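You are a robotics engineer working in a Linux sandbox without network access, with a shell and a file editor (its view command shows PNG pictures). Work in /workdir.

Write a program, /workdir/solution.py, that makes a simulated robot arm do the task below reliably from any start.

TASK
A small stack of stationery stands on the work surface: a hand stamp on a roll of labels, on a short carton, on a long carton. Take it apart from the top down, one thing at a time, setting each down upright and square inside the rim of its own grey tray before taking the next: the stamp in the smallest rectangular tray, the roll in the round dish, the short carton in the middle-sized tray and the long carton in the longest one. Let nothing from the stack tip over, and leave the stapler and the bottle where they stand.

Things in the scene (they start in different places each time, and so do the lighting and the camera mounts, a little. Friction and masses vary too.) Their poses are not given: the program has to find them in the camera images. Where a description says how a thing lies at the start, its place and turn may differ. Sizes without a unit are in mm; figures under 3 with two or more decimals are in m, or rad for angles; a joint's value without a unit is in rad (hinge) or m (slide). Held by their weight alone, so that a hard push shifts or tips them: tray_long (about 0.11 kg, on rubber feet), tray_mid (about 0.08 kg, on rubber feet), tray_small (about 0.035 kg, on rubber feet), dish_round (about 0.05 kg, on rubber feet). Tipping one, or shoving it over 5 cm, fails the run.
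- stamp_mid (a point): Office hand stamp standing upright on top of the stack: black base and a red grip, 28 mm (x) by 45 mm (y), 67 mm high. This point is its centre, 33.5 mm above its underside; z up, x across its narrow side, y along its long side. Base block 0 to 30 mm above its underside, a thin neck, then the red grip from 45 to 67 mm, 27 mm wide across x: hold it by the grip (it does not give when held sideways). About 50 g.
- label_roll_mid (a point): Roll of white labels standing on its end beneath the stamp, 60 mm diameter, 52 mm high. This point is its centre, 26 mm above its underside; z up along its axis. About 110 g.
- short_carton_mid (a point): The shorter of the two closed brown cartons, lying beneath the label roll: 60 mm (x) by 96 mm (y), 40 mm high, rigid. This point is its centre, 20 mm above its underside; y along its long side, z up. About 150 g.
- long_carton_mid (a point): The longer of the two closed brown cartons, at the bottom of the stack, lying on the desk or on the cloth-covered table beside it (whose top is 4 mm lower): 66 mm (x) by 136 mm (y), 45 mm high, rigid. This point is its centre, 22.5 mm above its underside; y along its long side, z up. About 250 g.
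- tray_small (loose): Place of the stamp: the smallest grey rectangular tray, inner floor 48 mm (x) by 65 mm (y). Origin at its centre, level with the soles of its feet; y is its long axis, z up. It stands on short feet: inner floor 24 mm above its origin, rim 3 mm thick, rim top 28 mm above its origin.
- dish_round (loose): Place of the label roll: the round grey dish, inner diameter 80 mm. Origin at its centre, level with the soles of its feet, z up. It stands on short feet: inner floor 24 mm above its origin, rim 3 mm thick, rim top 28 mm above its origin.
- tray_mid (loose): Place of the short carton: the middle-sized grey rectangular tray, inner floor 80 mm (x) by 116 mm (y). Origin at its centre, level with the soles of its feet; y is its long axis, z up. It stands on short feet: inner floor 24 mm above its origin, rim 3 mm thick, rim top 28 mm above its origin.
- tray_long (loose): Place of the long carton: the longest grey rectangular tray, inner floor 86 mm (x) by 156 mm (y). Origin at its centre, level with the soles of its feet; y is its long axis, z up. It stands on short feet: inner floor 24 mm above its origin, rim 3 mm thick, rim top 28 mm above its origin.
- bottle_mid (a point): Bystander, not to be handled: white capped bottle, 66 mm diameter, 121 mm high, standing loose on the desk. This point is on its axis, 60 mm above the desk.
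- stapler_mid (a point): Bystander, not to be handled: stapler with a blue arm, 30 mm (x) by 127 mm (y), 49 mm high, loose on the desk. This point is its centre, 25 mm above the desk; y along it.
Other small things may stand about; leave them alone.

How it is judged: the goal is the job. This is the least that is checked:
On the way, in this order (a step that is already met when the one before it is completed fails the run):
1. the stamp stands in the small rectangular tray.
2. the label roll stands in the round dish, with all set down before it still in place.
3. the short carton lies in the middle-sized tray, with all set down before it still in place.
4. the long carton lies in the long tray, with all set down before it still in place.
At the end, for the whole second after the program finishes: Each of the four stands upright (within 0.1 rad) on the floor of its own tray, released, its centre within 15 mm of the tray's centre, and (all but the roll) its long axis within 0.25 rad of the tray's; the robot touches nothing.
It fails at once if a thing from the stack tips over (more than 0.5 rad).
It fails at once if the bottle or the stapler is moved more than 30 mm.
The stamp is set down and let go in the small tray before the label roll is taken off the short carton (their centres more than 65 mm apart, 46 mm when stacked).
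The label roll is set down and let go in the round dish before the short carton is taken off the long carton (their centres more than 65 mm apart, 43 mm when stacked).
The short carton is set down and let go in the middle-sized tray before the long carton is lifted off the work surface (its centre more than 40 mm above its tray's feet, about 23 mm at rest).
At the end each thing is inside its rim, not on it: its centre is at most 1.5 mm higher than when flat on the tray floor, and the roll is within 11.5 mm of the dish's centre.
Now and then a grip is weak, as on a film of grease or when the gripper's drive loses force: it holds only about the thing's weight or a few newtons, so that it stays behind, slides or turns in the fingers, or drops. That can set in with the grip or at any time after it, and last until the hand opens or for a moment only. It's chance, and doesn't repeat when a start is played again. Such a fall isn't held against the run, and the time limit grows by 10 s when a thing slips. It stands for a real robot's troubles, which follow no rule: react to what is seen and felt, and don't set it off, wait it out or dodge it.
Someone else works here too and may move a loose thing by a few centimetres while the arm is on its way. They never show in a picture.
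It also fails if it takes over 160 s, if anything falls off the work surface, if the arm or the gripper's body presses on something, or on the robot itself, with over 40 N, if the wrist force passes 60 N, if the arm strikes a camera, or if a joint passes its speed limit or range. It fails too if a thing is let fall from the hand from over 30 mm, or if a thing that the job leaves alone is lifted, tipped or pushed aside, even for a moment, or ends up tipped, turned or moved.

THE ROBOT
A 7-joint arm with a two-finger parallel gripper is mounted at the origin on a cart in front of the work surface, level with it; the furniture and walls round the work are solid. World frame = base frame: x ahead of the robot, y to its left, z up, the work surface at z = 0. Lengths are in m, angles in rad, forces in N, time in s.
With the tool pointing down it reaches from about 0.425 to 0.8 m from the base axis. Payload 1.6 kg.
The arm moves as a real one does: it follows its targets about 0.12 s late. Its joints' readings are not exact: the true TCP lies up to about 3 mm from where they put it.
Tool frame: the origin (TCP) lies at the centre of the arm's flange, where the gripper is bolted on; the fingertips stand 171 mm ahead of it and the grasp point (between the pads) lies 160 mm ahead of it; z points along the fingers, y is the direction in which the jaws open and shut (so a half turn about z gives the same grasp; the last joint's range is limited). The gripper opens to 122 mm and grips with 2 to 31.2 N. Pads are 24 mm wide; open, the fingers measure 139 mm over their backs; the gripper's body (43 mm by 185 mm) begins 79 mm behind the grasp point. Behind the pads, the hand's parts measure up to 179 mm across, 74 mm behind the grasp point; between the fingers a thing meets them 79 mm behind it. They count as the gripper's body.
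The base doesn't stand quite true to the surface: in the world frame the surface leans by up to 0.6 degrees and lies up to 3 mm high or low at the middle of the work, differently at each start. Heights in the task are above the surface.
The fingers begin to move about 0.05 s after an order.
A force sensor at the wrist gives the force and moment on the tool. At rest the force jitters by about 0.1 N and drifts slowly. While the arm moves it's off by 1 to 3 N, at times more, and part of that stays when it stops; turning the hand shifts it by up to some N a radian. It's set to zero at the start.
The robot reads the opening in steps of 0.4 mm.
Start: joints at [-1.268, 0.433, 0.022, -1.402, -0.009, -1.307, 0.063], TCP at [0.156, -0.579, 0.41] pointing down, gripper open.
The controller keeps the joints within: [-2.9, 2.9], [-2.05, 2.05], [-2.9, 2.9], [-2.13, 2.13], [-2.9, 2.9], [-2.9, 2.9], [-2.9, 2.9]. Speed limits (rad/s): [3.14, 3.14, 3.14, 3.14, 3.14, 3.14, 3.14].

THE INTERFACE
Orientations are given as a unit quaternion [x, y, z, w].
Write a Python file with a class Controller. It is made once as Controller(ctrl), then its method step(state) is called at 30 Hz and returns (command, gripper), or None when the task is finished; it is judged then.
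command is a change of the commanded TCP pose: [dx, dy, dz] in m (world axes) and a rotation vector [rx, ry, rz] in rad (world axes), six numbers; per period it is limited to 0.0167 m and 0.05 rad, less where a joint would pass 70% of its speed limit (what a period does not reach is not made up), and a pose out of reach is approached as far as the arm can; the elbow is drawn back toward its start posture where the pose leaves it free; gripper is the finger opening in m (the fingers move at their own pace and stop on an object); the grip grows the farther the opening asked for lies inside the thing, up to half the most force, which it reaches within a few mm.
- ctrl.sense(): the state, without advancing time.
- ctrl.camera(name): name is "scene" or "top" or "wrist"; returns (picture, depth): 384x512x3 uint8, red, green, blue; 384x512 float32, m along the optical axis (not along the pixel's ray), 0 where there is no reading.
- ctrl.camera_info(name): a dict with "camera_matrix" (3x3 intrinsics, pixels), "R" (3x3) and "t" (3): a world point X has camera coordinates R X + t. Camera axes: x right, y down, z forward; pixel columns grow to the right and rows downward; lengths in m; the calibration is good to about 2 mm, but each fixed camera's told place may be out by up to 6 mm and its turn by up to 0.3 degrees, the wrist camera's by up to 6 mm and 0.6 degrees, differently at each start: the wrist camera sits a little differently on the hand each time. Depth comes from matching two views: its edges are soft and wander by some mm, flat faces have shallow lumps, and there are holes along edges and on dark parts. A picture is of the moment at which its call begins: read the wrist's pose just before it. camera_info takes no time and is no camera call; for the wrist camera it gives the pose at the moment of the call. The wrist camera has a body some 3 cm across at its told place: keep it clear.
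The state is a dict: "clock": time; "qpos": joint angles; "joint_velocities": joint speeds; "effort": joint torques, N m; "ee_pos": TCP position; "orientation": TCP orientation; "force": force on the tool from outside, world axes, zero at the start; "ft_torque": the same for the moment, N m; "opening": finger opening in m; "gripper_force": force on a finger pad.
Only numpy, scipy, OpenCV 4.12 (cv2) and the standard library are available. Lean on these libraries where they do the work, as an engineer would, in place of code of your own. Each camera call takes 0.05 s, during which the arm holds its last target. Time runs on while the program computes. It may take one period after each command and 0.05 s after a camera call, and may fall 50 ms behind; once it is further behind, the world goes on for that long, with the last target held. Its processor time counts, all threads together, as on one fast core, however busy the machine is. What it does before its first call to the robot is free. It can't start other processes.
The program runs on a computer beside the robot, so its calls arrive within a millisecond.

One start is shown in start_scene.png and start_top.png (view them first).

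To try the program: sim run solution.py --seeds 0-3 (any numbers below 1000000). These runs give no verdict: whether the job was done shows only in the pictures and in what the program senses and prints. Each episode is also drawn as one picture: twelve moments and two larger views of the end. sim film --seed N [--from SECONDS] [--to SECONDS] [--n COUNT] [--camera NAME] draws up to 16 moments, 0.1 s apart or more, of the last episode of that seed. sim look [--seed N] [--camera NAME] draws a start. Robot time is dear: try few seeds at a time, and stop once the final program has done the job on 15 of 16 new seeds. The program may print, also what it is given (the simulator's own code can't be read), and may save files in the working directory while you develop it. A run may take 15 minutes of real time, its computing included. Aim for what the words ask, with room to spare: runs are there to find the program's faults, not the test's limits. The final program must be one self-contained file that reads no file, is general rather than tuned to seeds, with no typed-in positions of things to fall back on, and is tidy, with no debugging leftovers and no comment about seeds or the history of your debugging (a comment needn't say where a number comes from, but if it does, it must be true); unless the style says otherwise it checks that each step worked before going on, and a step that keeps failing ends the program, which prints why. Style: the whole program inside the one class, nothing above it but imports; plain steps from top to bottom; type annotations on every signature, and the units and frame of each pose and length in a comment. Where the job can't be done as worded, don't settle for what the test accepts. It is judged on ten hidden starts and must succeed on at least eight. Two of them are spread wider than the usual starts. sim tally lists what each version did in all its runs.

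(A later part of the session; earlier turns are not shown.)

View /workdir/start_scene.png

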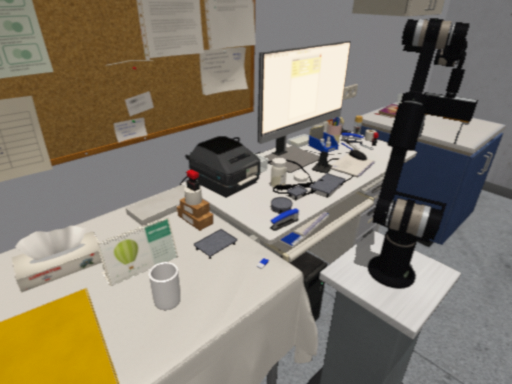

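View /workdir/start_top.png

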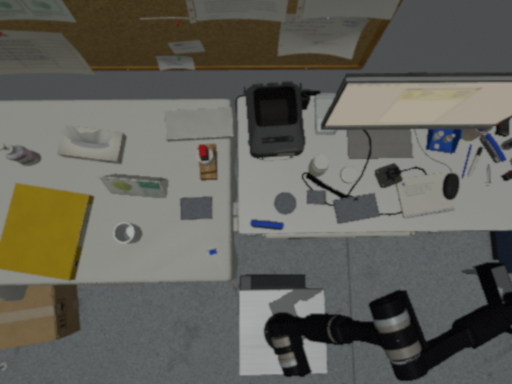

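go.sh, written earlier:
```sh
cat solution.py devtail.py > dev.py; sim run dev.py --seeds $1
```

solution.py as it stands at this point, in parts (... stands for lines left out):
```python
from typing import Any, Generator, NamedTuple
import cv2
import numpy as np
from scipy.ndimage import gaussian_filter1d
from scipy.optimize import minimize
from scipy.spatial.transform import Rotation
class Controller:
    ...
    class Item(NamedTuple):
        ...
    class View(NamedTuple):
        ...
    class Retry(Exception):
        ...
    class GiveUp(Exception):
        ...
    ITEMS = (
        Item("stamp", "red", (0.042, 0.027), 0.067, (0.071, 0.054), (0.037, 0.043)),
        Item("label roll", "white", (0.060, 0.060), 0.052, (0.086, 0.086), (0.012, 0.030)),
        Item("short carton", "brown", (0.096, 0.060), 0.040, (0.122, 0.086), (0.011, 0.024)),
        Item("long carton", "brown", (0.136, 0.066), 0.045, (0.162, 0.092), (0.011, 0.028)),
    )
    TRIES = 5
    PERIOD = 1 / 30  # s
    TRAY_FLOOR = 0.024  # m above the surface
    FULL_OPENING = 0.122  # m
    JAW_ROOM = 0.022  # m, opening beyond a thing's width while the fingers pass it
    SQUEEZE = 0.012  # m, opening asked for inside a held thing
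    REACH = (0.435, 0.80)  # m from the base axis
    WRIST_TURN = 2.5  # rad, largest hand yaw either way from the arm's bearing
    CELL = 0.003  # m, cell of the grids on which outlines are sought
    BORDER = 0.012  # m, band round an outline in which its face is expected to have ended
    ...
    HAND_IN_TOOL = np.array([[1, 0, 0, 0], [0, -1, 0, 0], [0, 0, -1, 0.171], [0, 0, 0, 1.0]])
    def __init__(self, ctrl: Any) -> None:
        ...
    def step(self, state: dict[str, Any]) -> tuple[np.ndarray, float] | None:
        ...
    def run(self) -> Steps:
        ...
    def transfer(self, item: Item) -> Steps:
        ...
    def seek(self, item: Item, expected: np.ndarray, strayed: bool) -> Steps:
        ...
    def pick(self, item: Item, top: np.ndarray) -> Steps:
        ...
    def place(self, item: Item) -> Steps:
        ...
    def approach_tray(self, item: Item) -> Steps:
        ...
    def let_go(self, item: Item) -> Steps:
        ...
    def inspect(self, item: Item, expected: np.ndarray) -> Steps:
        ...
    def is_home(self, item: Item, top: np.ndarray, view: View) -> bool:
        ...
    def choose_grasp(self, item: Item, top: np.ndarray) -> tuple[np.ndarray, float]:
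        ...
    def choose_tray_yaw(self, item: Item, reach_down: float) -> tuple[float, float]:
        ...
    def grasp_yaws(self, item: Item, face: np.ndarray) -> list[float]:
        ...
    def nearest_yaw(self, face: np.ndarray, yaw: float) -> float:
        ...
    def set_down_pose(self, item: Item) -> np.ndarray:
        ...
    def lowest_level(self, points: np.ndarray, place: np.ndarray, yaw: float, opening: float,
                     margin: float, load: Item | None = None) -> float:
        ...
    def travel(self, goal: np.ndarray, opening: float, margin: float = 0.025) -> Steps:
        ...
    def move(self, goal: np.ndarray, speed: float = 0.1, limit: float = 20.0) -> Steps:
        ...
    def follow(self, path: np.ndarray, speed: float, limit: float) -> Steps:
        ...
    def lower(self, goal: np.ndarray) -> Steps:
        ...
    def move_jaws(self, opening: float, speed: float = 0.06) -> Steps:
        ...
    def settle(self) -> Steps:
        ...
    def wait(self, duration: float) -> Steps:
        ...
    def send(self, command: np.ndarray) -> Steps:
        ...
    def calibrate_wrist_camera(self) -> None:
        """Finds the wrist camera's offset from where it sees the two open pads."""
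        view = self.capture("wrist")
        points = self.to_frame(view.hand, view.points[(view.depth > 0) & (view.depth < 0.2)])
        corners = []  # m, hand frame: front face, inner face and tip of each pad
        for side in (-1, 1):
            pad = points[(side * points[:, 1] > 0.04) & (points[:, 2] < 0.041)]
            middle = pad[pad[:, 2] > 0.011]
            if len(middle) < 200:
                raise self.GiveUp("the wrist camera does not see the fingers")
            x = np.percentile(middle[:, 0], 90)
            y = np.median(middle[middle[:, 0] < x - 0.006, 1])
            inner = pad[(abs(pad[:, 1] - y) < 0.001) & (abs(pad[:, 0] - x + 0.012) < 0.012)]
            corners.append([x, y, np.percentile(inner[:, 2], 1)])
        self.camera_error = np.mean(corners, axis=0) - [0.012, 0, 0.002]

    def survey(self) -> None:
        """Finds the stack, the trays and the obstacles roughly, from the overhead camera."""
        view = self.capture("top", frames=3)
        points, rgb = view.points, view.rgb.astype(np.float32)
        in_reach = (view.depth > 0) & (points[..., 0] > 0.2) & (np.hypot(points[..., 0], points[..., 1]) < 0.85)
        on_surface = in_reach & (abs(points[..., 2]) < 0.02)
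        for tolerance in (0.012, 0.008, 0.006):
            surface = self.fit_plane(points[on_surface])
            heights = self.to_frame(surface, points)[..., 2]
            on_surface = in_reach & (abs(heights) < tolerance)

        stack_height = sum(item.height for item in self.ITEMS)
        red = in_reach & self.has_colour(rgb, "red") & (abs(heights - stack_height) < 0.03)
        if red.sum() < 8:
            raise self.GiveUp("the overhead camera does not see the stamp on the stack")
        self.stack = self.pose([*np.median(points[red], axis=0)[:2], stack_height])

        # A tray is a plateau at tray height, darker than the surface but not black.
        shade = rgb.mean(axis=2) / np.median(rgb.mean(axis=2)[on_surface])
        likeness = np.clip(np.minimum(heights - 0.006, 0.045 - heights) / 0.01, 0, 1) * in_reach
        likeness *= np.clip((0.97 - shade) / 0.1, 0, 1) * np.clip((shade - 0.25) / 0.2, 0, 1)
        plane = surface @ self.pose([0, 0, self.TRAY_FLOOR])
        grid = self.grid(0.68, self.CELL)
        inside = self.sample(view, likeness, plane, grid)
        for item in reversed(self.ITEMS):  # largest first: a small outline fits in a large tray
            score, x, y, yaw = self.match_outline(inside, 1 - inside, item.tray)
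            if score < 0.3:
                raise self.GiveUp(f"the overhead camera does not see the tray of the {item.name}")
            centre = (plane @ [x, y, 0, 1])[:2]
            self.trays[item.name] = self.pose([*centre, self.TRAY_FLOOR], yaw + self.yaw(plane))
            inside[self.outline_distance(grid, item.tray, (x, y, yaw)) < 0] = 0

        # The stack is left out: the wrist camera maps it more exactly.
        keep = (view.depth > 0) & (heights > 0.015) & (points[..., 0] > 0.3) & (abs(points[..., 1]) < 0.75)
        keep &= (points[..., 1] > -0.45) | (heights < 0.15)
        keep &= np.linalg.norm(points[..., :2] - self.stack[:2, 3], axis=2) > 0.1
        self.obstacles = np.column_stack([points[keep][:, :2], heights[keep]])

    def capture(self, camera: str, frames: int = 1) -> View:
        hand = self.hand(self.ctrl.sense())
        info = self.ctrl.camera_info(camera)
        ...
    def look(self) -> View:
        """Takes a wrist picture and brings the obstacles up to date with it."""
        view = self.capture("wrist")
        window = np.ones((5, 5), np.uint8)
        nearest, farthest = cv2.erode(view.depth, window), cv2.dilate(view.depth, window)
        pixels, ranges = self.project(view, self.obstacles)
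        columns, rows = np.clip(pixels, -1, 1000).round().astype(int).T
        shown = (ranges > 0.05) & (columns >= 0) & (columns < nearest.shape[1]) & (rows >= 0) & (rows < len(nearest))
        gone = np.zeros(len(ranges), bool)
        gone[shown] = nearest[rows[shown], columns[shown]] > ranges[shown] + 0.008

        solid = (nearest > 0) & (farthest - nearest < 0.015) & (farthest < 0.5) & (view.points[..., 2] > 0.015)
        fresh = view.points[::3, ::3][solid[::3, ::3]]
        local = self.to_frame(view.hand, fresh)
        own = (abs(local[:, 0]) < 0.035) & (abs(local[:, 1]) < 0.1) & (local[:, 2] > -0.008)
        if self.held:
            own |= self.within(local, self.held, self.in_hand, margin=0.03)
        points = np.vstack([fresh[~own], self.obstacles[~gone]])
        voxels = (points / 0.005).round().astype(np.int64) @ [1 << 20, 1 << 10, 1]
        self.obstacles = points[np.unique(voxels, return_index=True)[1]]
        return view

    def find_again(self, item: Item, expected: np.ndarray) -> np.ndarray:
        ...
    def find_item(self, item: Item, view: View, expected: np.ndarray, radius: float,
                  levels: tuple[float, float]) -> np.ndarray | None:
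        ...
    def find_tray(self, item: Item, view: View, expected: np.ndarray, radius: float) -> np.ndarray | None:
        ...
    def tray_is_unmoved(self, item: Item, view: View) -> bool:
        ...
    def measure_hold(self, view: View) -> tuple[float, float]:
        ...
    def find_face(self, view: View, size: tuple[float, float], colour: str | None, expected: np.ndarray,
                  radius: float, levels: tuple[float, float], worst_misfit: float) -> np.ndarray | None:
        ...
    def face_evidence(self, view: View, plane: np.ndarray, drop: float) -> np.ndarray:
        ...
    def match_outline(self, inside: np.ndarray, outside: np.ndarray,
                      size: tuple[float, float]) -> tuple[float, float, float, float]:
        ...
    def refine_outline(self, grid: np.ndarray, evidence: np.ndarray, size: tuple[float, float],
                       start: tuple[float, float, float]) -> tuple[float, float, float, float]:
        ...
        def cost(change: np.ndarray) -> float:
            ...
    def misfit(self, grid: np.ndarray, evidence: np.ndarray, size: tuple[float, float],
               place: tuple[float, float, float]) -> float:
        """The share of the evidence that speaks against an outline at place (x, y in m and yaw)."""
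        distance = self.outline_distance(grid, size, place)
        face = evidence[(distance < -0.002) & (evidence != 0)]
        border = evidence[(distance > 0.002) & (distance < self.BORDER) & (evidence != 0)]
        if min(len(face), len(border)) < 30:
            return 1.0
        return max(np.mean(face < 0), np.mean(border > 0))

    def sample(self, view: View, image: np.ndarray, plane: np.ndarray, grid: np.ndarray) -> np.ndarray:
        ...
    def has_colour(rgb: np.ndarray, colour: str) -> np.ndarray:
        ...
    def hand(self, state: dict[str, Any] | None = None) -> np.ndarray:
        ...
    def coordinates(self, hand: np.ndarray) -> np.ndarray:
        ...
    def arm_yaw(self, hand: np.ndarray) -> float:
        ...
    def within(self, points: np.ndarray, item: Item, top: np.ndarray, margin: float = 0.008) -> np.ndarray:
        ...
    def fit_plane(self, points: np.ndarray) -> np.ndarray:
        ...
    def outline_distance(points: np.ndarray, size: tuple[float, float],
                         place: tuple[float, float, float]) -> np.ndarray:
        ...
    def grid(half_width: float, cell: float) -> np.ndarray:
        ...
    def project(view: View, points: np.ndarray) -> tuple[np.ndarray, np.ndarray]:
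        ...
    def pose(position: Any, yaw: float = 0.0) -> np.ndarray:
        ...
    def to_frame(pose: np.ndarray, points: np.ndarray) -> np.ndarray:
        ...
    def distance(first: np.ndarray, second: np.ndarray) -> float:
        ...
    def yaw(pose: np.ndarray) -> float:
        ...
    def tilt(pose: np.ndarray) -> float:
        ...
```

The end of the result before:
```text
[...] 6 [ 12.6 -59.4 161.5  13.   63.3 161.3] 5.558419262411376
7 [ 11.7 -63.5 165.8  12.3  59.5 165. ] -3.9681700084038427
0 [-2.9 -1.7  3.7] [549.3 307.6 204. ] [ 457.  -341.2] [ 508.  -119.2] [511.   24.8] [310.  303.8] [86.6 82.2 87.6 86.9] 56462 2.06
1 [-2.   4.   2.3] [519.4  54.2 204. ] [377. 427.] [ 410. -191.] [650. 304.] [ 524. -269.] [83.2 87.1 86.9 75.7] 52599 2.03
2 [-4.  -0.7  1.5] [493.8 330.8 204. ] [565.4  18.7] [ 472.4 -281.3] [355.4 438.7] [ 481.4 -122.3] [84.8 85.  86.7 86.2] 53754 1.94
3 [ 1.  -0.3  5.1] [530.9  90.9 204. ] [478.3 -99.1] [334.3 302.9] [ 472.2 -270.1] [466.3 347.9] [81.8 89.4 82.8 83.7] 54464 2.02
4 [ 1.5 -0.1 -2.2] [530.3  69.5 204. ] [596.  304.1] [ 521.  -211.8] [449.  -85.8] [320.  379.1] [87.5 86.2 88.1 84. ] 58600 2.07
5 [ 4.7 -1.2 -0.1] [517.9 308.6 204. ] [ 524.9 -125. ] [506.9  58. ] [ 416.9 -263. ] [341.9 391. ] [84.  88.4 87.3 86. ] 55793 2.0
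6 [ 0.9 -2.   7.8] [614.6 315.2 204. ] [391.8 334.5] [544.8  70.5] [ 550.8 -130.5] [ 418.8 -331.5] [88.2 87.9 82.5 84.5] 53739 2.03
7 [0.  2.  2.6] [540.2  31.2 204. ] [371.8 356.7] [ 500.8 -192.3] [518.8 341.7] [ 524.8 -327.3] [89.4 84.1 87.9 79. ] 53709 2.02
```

```bash
cd /workdir; python3 - <<'E'
s=open('solution.py').read()
s=s.replace("[0.012, 0, 0.002]","[0.012, 0, 0.0045]")
s=s.replace("""        # The stack is left out: the wrist camera maps it more exactly.
        keep = (view.depth > 0) & (heights > 0.015) & (points[..., 0] > 0.3) & (abs(points[..., 1]) < 0.75)
        keep &= (points[..., 1] > -0.45) | (heights < 0.15)
""","""        # Left out of the obstacles: the arm itself, and the stack, which the wrist camera maps better.
        keep = in_reach & (heights > 0.015) & ((heights < 0.2) | (points[..., 0] > 0.4))
""")
s=s.replace("points[..., 1]) < 0.85)","points[..., 1]) < 0.88)")
open('solution.py','w').write(s)
E
sh go.sh 4; cat d/r*.txt
```

```text
seed 4: ran (25.79 s, 1.07 s of it while the program computed)
  peaks (forces smoothed over 0.04 s; joint_speed as a share of its limit): {'wrist_N': 6.11, 'joint_speed': 0.41}
  printed:
    log r21858_1223
      home 20.7 stamp True [-0.5  0.7 -0.9] 0.009
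    Stopped: the label roll is not to be seen standing upright.
seed 4 drawn, picture: /workdir/pics/film_11_4.png
1 run
   0.3 cam [ 1.5  0.1 -4.6] stack [530.5  69.4 204. ] y0.00 t0.000 [596.9 305.2  24. ] y1.44 t0.000 [ 521.9 -210.8   24. ] y1.44 t0.000 [449.9 -84.8  24. ] y0.00 t0.000 [320.9 380.2  24. ] y-1.57 t0.000
   5.5 move True 5.2s [530.5  69.4 264. ] 0.00 zmax 264 err [ 0.6 -0.1  3.2  8. ] n 20391
   5.5  v2 find red [536.4  67.8 204.9] y1.19 t0.047 d [ 5.9 -1.6  0.9] mf [1.8] 59ms
   5.5  grasp [536.4  67.8 204.9] y1.19 t0.000 level 37
   7.9 move True 2.3s [536.4  67.8 229.9] 1.19 zmax 267 err [-1.3 -2.5 -1.5 -4.2] n 14932
   7.9  v3 find red [535.1  68.9 204.9] y1.13 t0.032 d [-1.3  1.1  0. ] mf [1.3] 60ms
   8.9 move True 1.0s [535.1  68.9 229.9] 1.13 zmax 230 err [ 1.8 -0.2  1.6 -1.8] n 15580
  10.4 move True 1.5s [535.1  68.9 174.9] 1.13 zmax 232 err [-0.2  0.4  0.   1.4] n 15580
  10.4  v4 find red [535.6  69.7 205. ] y1.14 t0.019 d [0.6 0.8 0.1] mf [3.9] 76ms
  11.1 jaws 26.3 15.6N
  12.1 move True 1.0s [534.2  69.1 189. ] 1.13 zmax 189 err [0.8 0.2 0.7 0.2] n 15774
  12.1  v5 find red [535.4  70.1 220.8] y1.54 t0.019 d [0.4 0.8 1. ] mf [8.] 61ms
  12.1  hold [ 0.9 -0.1 31. ] y0.00 t0.000 [1.  0.3]
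  15.4 move True 3.3s [320.9 345.2 110. ] 1.57 zmax 202 err [ 0.4 -0.   1.6 -0.8] n 15856
  15.4  v6 find red [320.3 346.3 142.6] y1.47 t0.017 d [-0.9  0.3  0.1] mf [9.4] 53ms
  15.4  hold [ 1.2  0.8 31.1] y0.00 t0.002 [0.1 2.4]
  15.4  v6 find tray [320.5 374.6  23.2] y1.58 t0.015 d [-0.3 -5.7 -0.8] mf [0.2] 65ms
  16.5 move True 1.1s [321.4 373.5  73.1] 1.58 zmax 112 err [-0.   0.1 -1.1 -0.4] n 15877
  16.5  v7 find red [321.1 374.  103.1] y1.11 t0.019 d [ 0.6 -0.7  0. ] mf [9.] 66ms
  16.5  hold [ 0.5  0.2 31.1] y0.00 t0.001 [0.  1.5]
  16.5  unmoved True [ 0.8 -0.5  1.8] [0.4]
  18.1 lower [-0.5 -0.8 -0.3] F [0.2 0.1 0.1 0.2 0.5 1.8 3.2 4.8 5.3 5.5 5.4 5.3 5.5 5.7]
  19.0 jaws 49.0 0.0N
  20.0 move True 1.0s [320.5 373.7 113.5] 1.58 zmax 113 err [-0.  -0.1 -0.1 -0.1] n 15876
  20.7 jaws 122.0 0.0N
  20.7  v8 find red [320.1 374.1  89.8] y1.58 t0.025 d [-0.4 -0.5 -0.4] mf [3.1] 60ms
  20.7  v8 find tray [320.8 374.6  23.7] y1.57 t0.013 d [ 0.3 -0.   0.5] mf [0.3] 68ms
  20.7 HOME stamp True [-0.5  0.7 66.1] y0.01 t0.000
  23.0 move True 2.3s [536.4  67.8 197.9] 1.19 zmax 198 err [-0.4  0.5 -0.3  0.8] n 15938
  23.0  v9 find white None d None mf [15.5] 44ms
  24.4 move True 1.5s [536.4  67.8 297.9] 1.19 zmax 298 err [-0.1 -0.5  0.1 -0.7] n 16150
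  24.4  v10 find white None d None mf [17.2] 37ms
```

```bash
cd /workdir; cat > show.py <<'E'
import sys,pickle,numpy as np,cv2,glob
f=sys.argv[1];L,V=pickle.load(open(glob.glob(f'd/*{f}*.pkl')[0],'rb'));O=[]
for k in map(int,sys.argv[2:]):
    t,rgb,dep,P,hand=V[k];r,c=np.indices(dep.shape)
    X=(np.dstack([c*dep,r*dep,dep])-P[:,3])@np.linalg.inv(P[:,:3]).T
    z=cv2.applyColorMap(((X[...,2]+.01)/.06%1*255).astype('u1'),cv2.COLORMAP_TURBO);z[dep==0]=0
    I=np.hstack([rgb[...,::-1],z]);cv2.putText(I,f'{k} {t:.1f}',(5,20),0,.7,(0,255,0),2);O.append(I)
if len(O)%2:O.append(O[0]*0)
cv2.imwrite('a.png',np.vstack([np.hstack(O[i:i+2]) for i in range(0,len(O),2)]))
E
python3 show.py 1223 4 5 7 9
```

View /workdir/a.png

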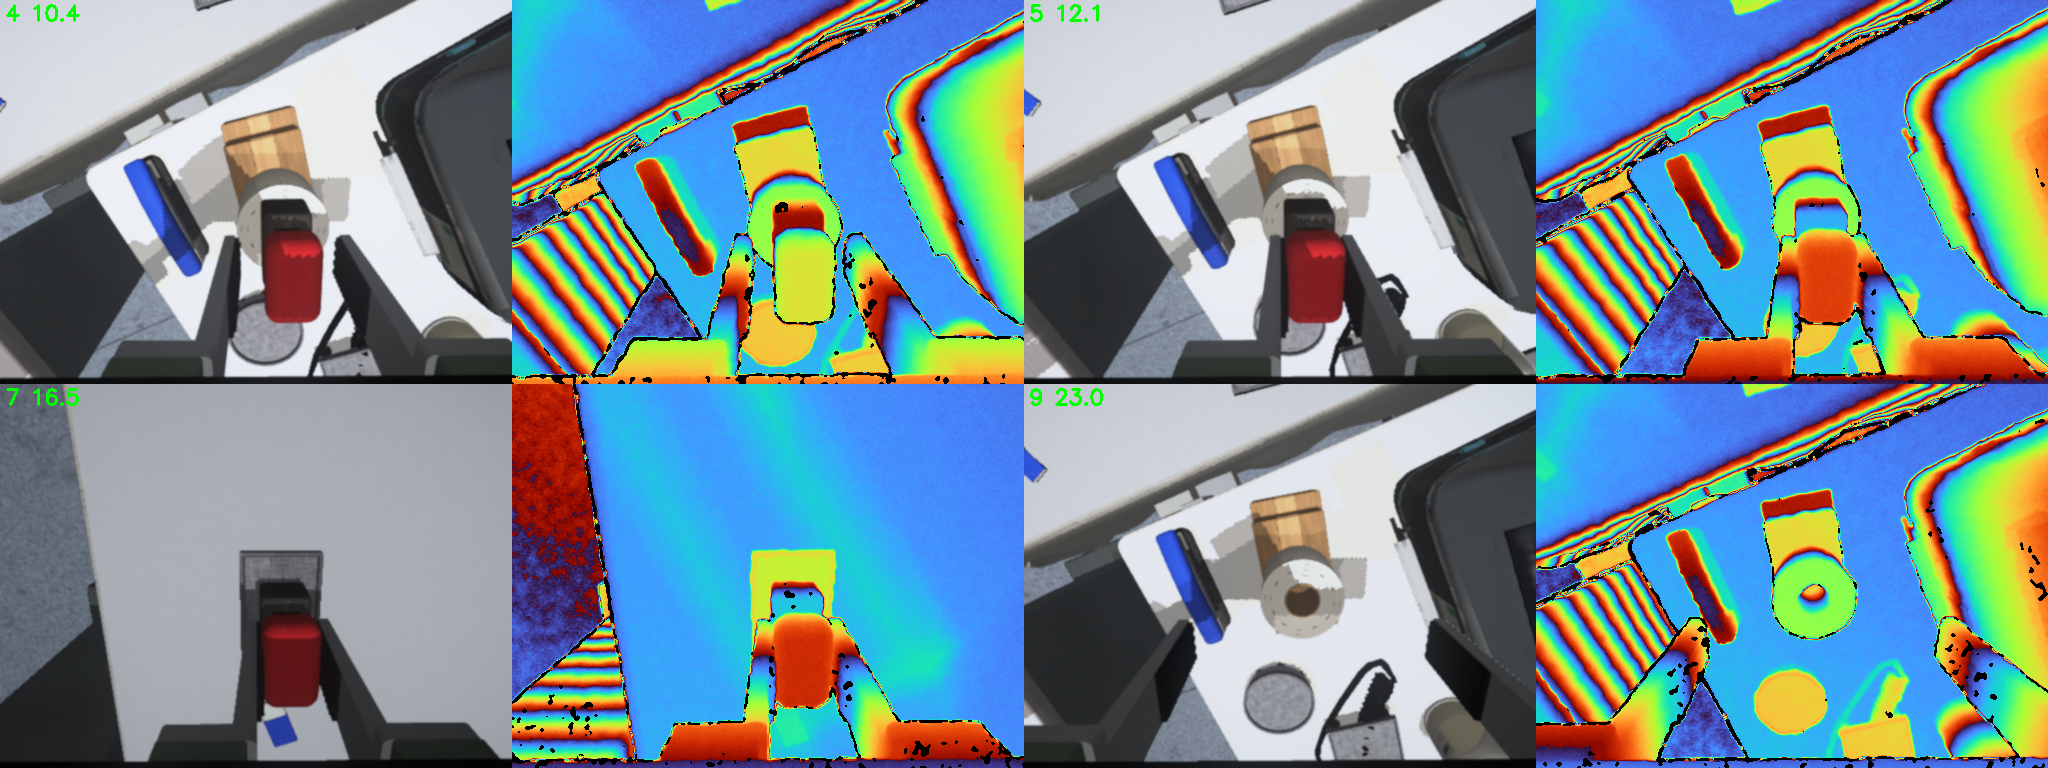

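```bash
cd /workdir; python3 - <<'E'
s=open('solution.py').read()
s=s.replace("""        face = evidence[(distance < -0.002) & (evidence != 0)]
        border = evidence[(distance > 0.002) & (distance < self.BORDER) & (evidence != 0)]
""","""        telling = (abs(distance) > 0.002) & (abs(distance) < self.BORDER) & (evidence != 0)
        face, border = evidence[telling & (distance < 0)], evidence[telling & (distance > 0)]
""")
s=s.replace('''        """Takes a wrist picture and brings the obstacles up to date with it."""
        view = self.capture("wrist")
''','''        """Takes a wrist picture, blanks the fingers in it and brings the obstacles up to date."""
        view = self.capture("wrist")
        local = self.to_frame(view.hand, view.points)
        beyond_pad = abs(local[..., 1]) - self.state["opening"] / 2  # m
        view.depth[(abs(local[..., 0]) < 0.016) & (abs(beyond_pad - 0.009) < 0.01) & (local[..., 2] > -0.003)] = 0

''')
s=s.replace("""        fresh = view.points[::3, ::3][solid[::3, ::3]]
        local = self.to_frame(view.hand, fresh)
""","""        fresh, local = (points[::3, ::3][solid[::3, ::3]] for points in (view.points, local))
""")
open('solution.py','w').write(s)
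E
rm d/r*; sh go.sh 0-3
```

```text
seed 0: stopped at 85.97 s: the program stopped with an error, or used up its computing time (85.97 s, 1.0 s of it while the program computed)
  peaks (forces smoothed over 0.04 s; joint_speed as a share of its limit): {'wrist_N': 6.15, 'joint_speed': 0.4}
  printed:
    Traceback (most recent call last):
      File "/workdir/dev.py", line 748, in step
        if r is None: pickle.dump((s.L,s.V),open('/workdir/d/%s.pkl'%s.n,'wb'))
                      ~~~~~~~~~~~^^^^^^^^^^^^^^^^^^^^^^^^^^^^^^^^^^^^^^^^^^^^^^
    OSError: [Errno 27] File too large
    log r21955_1289
      home 19.8 stamp True [-1.2  0.2 -1.1] -0.000
      home 36.1 label roll False [-0.3  0.7 -4.5] 0.000
    36.1 s, label roll: it is not flat and square inside the rim.
      home 37.1 label roll False [-0.3  0.6 -4.7] -0.000
      home 48.5 label roll False [-0.2  1.4 -4.5] 0.000
    48.5 s, label roll: it is not flat and square inside the rim.
      home 49.5 label roll False [-0.1  1.5 -4.7] -0.000
      home 61.0 label roll False [-0.1  1.7 -4.3] 0.000
    61.0 s, label roll: it is not flat and square inside the rim.
      home 62.0 label roll False [-0.4  1.6 -4.7] 0.000
      home 73.5 label roll False [-0.2  1.7 -4.7] -0.000
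    73.5 s, label roll: it is not flat and square inside the rim.
      home 74.4 label roll False [-0.5  1.4 -4.7] -0.000
      home 85.9 label roll False [-0.9  1.2 -4.8] -0.000
    85.9 s, label roll: it is not flat and square inside the rim.
    Stopped: the label roll is not in its tray after 5 tries.
seed 1: stopped at 89.69 s: the program stopped with an error, or used up its computing time (89.69 s, 1.39 s of it while the program computed)
  peaks (forces smoothed over 0.04 s; joint_speed as a share of its limit): {'wrist_N': 6.53, 'joint_speed': 0.39}
  printed:
    Traceback (most recent call last):
      File "/workdir/dev.py", line 748, in step
        if r is None: pickle.dump((s.L,s.V),open('/workdir/d/%s.pkl'%s.n,'wb'))
                      ~~~~~~~~~~~^^^^^^^^^^^^^^^^^^^^^^^^^^^^^^^^^^^^^^^^^^^^^^
    OSError: [Errno 27] File too large
    log r21956_1293
      home 19.2 stamp False [ 8.9  5.8 -0.9] -0.960
    19.2 s, stamp: it is not flat and square inside the rim.
      home 20.3 stamp True [-0.7  0.4 -0.8] -0.001
      home 36.2 label roll False [-1.4  0.4 -4.2] -0.000
    36.2 s, label roll: it is not flat and square inside the rim.
      home 37.2 label roll False [-1.6  0.6 -4.5] 0.000
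      home 49.6 label roll False [-0.4  0.5 -4.2] 0.000
    49.6 s, label roll: it is not flat and square inside the rim.
      home 50.6 label roll False [-0.6  0.6 -4.6] 0.000
      home 62.9 label roll False [-0.4  0.4 -4.2] -0.000
    62.9 s, label roll: it is not flat and square inside the rim.
      home 63.9 label roll False [-0.8  0.2 -4.5] 0.000
      home 76.3 label roll False [-0.6  0.4 -4. ] -0.000
    76.3 s, label roll: it is not flat and square inside the rim.
      home 77.3 label roll False [-0.8  0.3 -4.4] -0.000
      home 89.6 label roll False [-0.2  0.6 -4.1] -0.000
    89.6 s, label roll: it is not flat and square inside the rim.
    Stopped: the label roll is not in its tray after 5 tries.
seed 2: stopped at 86.75 s: the program stopped with an error, or used up its computing time (86.75 s, 1.18 s of it while the program computed)
  peaks (forces smoothed over 0.04 s; joint_speed as a share of its limit): {'wrist_N': 8.48, 'joint_speed': 0.35}; upsets: ['tray_small was moved 19 mm at 13.3 s']
  printed:
    Traceback (most recent call last):
      File "/workdir/dev.py", line 748, in step
        if r is None: pickle.dump((s.L,s.V),open('/workdir/d/%s.pkl'%s.n,'wb'))
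                      ~~~~~~~~~~~^^^^^^^^^^^^^^^^^^^^^^^^^^^^^^^^^^^^^^^^^^^^^^
    OSError: [Errno 27] File too large
    log r21955_1294
      home 21.0 stamp True [-0.4 -0.9 -2.3] 0.015
      home 36.4 label roll False [-0.2  0.1 -4.3] -0.000
    36.4 s, label roll: it is not flat and square inside the rim.
      home 37.4 label roll False [-0.4 -0.  -4.1] 0.000
      home 48.9 label roll False [ 0.1 -0.1 -4.2] 0.000
    48.9 s, label roll: it is not flat and square inside the rim.
      home 49.9 label roll False [-0.4 -0.1 -4. ] 0.000
      home 61.5 label roll False [-0.6  0.1 -4.2] -0.000
    61.5 s, label roll: it is not flat and square inside the rim.
      home 62.5 label roll False [-0.8  0.  -4.2] 0.000
      home 74.1 label roll False [ 0.7 -0.3 -4.2] 0.000
    74.1 s, label roll: it is not flat and square inside the rim.
      home 75.0 label roll False [ 0.4 -0.3 -4.3] 0.000
      home 86.7 label roll False [ 0.9  0.1 -4.3] -0.000
    86.7 s, label roll: it is not flat and square inside the rim.
    Stopped: the label roll is not in its tray after 5 tries.
seed 3: stopped at 87.78 s: the program stopped with an error, or used up its computing time (87.78 s, 1.23 s of it while the program computed)
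  peaks (forces smoothed over 0.04 s; joint_speed as a share of its limit): {'wrist_N': 5.62, 'joint_speed': 0.38}; upsets: ['tray_small was moved 25 mm at 12.0 s']
  printed:
    Traceback (most recent call last):
      File "/workdir/dev.py", line 748, in step
        if r is None: pickle.dump((s.L,s.V),open('/workdir/d/%s.pkl'%s.n,'wb'))
                      ~~~~~~~~~~~^^^^^^^^^^^^^^^^^^^^^^^^^^^^^^^^^^^^^^^^^^^^^^
    OSError: [Errno 27] File too large
    log r21956_1295
      home 21.9 stamp True [-0.4  0.4 -0.7] -0.013
      home 38.1 label roll False [-1.2  0.4 -5.8] 0.000
    38.1 s, label roll: it is not flat and square inside the rim.
      home 39.1 label roll False [-0.8  0.6 -4.5] 0.000
      home 50.5 label roll False [-0.4  0.9 -6.3] 0.000
    50.5 s, label roll: it is not flat and square inside the rim.
      home 51.5 label roll False [-0.6  1.2 -4.3] 0.000
      home 62.9 label roll False [-0.   1.3 -4.5] -0.000
    62.9 s, label roll: it is not flat and square inside the rim.
      home 63.9 label roll False [-0.3  1.4 -4.3] -0.000
      home 75.3 label roll False [-0.3  1.  -5.4] -0.000
    75.3 s, label roll: it is not flat and square inside the rim.
      home 76.3 label roll False [-0.2  1.2 -4.3] -0.000
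      home 87.7 label roll False [-0.4  0.6 -5.7] 0.000
    87.7 s, label roll: it is not flat and square inside the rim.
    Stopped: the label roll is not in its tray after 5 tries.
seed 0 drawn, picture: /workdir/pics/film_15_0.png
seed 1 drawn, picture: /workdir/pics/film_15_1.png
seed 2 drawn, picture: /workdir/pics/film_15_2.png
seed 3 drawn, picture: /workdir/pics/film_15_3.png
4 run
```

```bash
cd /workdir; ls -la d; sed -n 18,52p d/*1293.txt; echo; sed -n 8,28p d/*1295.txt; ulimit -f
```

View /workdir/pics/film_15_1.png

```text
total 330472
drwxr-xr-x 2 agent agent     4096 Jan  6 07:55 .
drwxr-xr-x 4 agent agent     4096 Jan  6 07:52 ..
-rw-r--r-- 1 agent agent 12940150 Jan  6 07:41 e314.pkl
-rw-r--r-- 1 agent agent 12881551 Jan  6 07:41 e69.pkl
-rw-r--r-- 1 agent agent 67108864 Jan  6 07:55 r21955_1289.pkl
-rw-r--r-- 1 agent agent    12301 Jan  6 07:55 r21955_1289.txt
-rw-r--r-- 1 agent agent 67108864 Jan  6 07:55 r21955_1294.pkl
-rw-r--r-- 1 agent agent    12266 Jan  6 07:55 r21955_1294.txt
-rw-r--r-- 1 agent agent 67108864 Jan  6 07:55 r21956_1293.pkl
-rw-r--r-- 1 agent agent    12748 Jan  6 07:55 r21956_1293.txt
-rw-r--r-- 1 agent agent 67108864 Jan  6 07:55 r21956_1295.pkl
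-rw-r--r-- 1 agent agent    12893 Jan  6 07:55 r21956_1295.txt
-rw-r--r-- 1 agent agent  5507106 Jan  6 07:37 s0.pkl
-rw-r--r-- 1 agent agent  5507106 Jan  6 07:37 s1.pkl
-rw-r--r-- 1 agent agent  5507106 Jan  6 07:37 s2.pkl
-rw-r--r-- 1 agent agent  5507106 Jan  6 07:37 s3.pkl
-rw-r--r-- 1 agent agent  5507106 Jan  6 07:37 s4.pkl
-rw-r--r-- 1 agent agent  5507106 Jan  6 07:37 s5.pkl
-rw-r--r-- 1 agent agent  5507106 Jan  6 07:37 s6.pkl
-rw-r--r-- 1 agent agent  5507106 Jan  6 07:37 s7.pkl
  14.7  v7 find red [ 526.9 -274.2  108.4] y-1.55 t0.028 d [-0.3  0.1 -0. ] mf [1.1] 55ms
  14.7  hold [ 0.2  0.9 30.8] y0.00 t0.000 [0.  2.6]
  14.7  unmoved True [ 0.7 -0.3 12. ] [18.2]
  16.7 lower [ 0.4 -0.4 -0.2] F [0.1 0.1 1.4 1.4 2.2 2.9 3.8 4.4 5.  4.9 5.3 5.2 5.5 5.8]
  17.6 jaws 49.0 0.0N
  18.6 move True 1.0s [ 524.4 -273.3  112.9] -1.51 zmax 113 err [ 0.1 -0.   1.2  0. ] n 16164
  19.2 jaws 122.0 0.0N
  19.2  v8 find red [ 526.5 -273.8   91.1] y-1.52 t0.023 d [ 0.5 -0.1 -0.2] mf [1.7] 67ms
  19.2  v8 find tray [ 516.4 -277.3   25.1] y-0.24 t0.021 d [-9.6 -3.7  0.7] mf [16.8] 181ms
  19.2 HOME stamp False [ 8.9  5.8 66.1] y-1.29 t0.000
  20.3 move True 1.1s [ 526.  -273.7  151.4] -1.51 zmax 151 err [-0.3  0.2 -0.2  0. ] n 16374
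  20.3  v9 find red [ 526.5 -273.3   91. ] y-1.51 t0.022 d [ 0.4  0.4 -0.4] mf [3.] 53ms
  20.3  v10 find tray [ 526.1 -274.    24.8] y-1.51 t0.025 d [ 9.7  3.3 -0.3] mf [15.6] 222ms
  20.3 HOME stamp True [-0.7  0.4 66.2] y-0.00 t0.000
  22.6 move True 2.2s [524.6  46.6 196.2] -1.24 zmax 196 err [-0.  -0.8  2.5 -1.6] n 16604
  22.6  v11 find white [523.9  43.8 136.6] y-1.24 t0.013 d [-0.6 -2.9  0.4] mf [0.] 48ms
  22.6  grasp [523.9  43.8 136.6] y-1.24 t0.000 level 12
  23.6 move True 1.0s [523.9  43.8 161.6] -1.24 zmax 199 err [ 0.2  0.8 -2.2  1.7] n 16716
  23.6  v12 find white [523.6  43.4 136.8] y-1.24 t0.014 d [-0.3 -0.3  0.2] mf [0.] 35ms
  25.2 move True 1.7s [523.6  43.4  96.8] -1.24 zmax 159 err [-0.1 -0.  -0.2 -0. ] n 16788
  25.2  v13 find white [523.6  43.4 137.1] y-1.24 t0.011 d [0.  0.  0.3] mf [0.] 36ms
  25.9 jaws 59.8 15.6N
  26.9 move True 0.9s [522.9  43.4 111.1] -1.24 zmax 111 err [ 0.4  0.1  0.1 -0. ] n 16646
  26.9  v14 find white [523.6  43.3 152.1] y-1.24 t0.011 d [ 0.3 -0.1  1. ] mf [0.5] 40ms
  26.9  hold [ 0.2  0.3 41. ] y0.00 t0.000 [1.  0.3]
  29.8 move True 3.0s [634.6 337.8  85. ] -1.18 zmax 124 err [-0.6  0.8  0.3  0.6] n 16675
  29.8  v15 find white [634.6 338.5 126.2] y-1.18 t0.012 d [ 0.3  0.  -0.2] mf [0.2] 32ms
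  29.8  hold [ 0.3  0.5 40.8] y0.00 t0.001 [0.2 0.3]
  29.8  v15 find tray [651.4 297.7  19.2] y-1.18 t0.010 d [ 3.4 -7.7 -4.8] mf [100.    2.2] 51ms
  31.5 move True 1.7s [650.8 297.8  44.4] -1.18 zmax 85 err [ 0.9 -0.5  0.3  0.2] n 16935
  31.5  v16 find white [651.9 297.2  85.5] y-1.18 t0.007 d [-0.2 -0.1  0. ] mf [0.3] 36ms
  31.5  hold [ 0.3  0.2 40.8] y0.00 t0.000 [0. 1.]
  31.5  unmoved True [ 0.5 -0.3  0. ] [0.3]
  33.7 lower [-0.6  1.2 -3.7] F [ 0.7  0.6  0.4 -0.1  0.   0.3  0.   0.4  0.2  0.2  0.3  0.7  0.5  0.3]
  34.6 jaws 82.1 0.0N

   9.5 move True 1.5s [530.2  97.4 170.4] 0.61 zmax 227 err [-0.2 -0.3 -0.1  0. ] n 14971
   9.5  v4 find red [530.7  97.4 200.4] y0.61 t0.012 d [ 0.5 -0.   0. ] mf [1.2] 56ms
  10.3 jaws 26.3 15.6N
  11.2 move True 1.0s [529.4  97.1 184.6] 0.61 zmax 185 err [0.8 0.1 0.5 0. ] n 15177
  11.2  v5 find red [531.3  98.8 216.3] y0.63 t0.012 d [1.  1.6 1.1] mf [1.1] 44ms
  11.2  hold [ 1.8  0.7 31.1] y0.00 t0.000 [1.1 0.3]
  14.4 move True 3.2s [469.  311.9 109.9] 1.70 zmax 196 err [ 0.6 -0.5  1.2 -1.6] n 15285
  14.4  v6 find red [468.6 313.3 142.3] y1.67 t0.014 d [-0.   0.3  0.1] mf [0.6] 52ms
  14.4  hold [ 2.1  0.7 31.2] y0.00 t0.001 [0.1 1.8]
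  14.4  v6 find tray [450.  372.5  17.8] y1.59 t0.012 d [-14.5  25.9  -6.2] mf [0.] 99ms
  16.0 move True 1.6s [450.6 337.5 103.6] 1.59 zmax 111 err [-0.5  0.5 -1.   0.7] n 15656
  16.0  v7 find red [449.2 340.1 133.7] y1.58 t0.017 d [-0.2  0.  -0. ] mf [1.1] 69ms
  16.0  hold [ 2.1  0.9 31.1] y0.00 t0.001 [0.  2.3]
  16.0  v7 find tray [450.4 372.7  17.8] y1.59 t0.008 d [ 0.4  0.2 -0. ] mf [0.] 126ms
  17.6 move True 1.6s [451.4 370.6  67.6] 1.59 zmax 103 err [ 1.1 -1.2  0.1 -2.4] n 15762
  17.6  v8 find red [451.6 371.7  98.8] y1.57 t0.016 d [ 0.   0.2 -0. ] mf [1.2] 52ms
  17.6  hold [ 2.3  0.9 31.1] y0.00 t0.001 [0.  0.1]
  17.6  unmoved True [ 0.5 -0.4 -0.1] [0.3]
  19.3 lower [-0.5 -0.2 -0.4] F [0.2 0.1 0.2 1.5 1.5 2.1 3.1 3.7 4.3 4.3 4.2 4.2 4.3 4.3]
  20.2 jaws 49.0 0.0N
  21.2 move True 1.0s [450.4 369.5 106.2] 1.59 zmax 106 err [0.7 0.7 1.2 0.2] n 15853
unlimited
```

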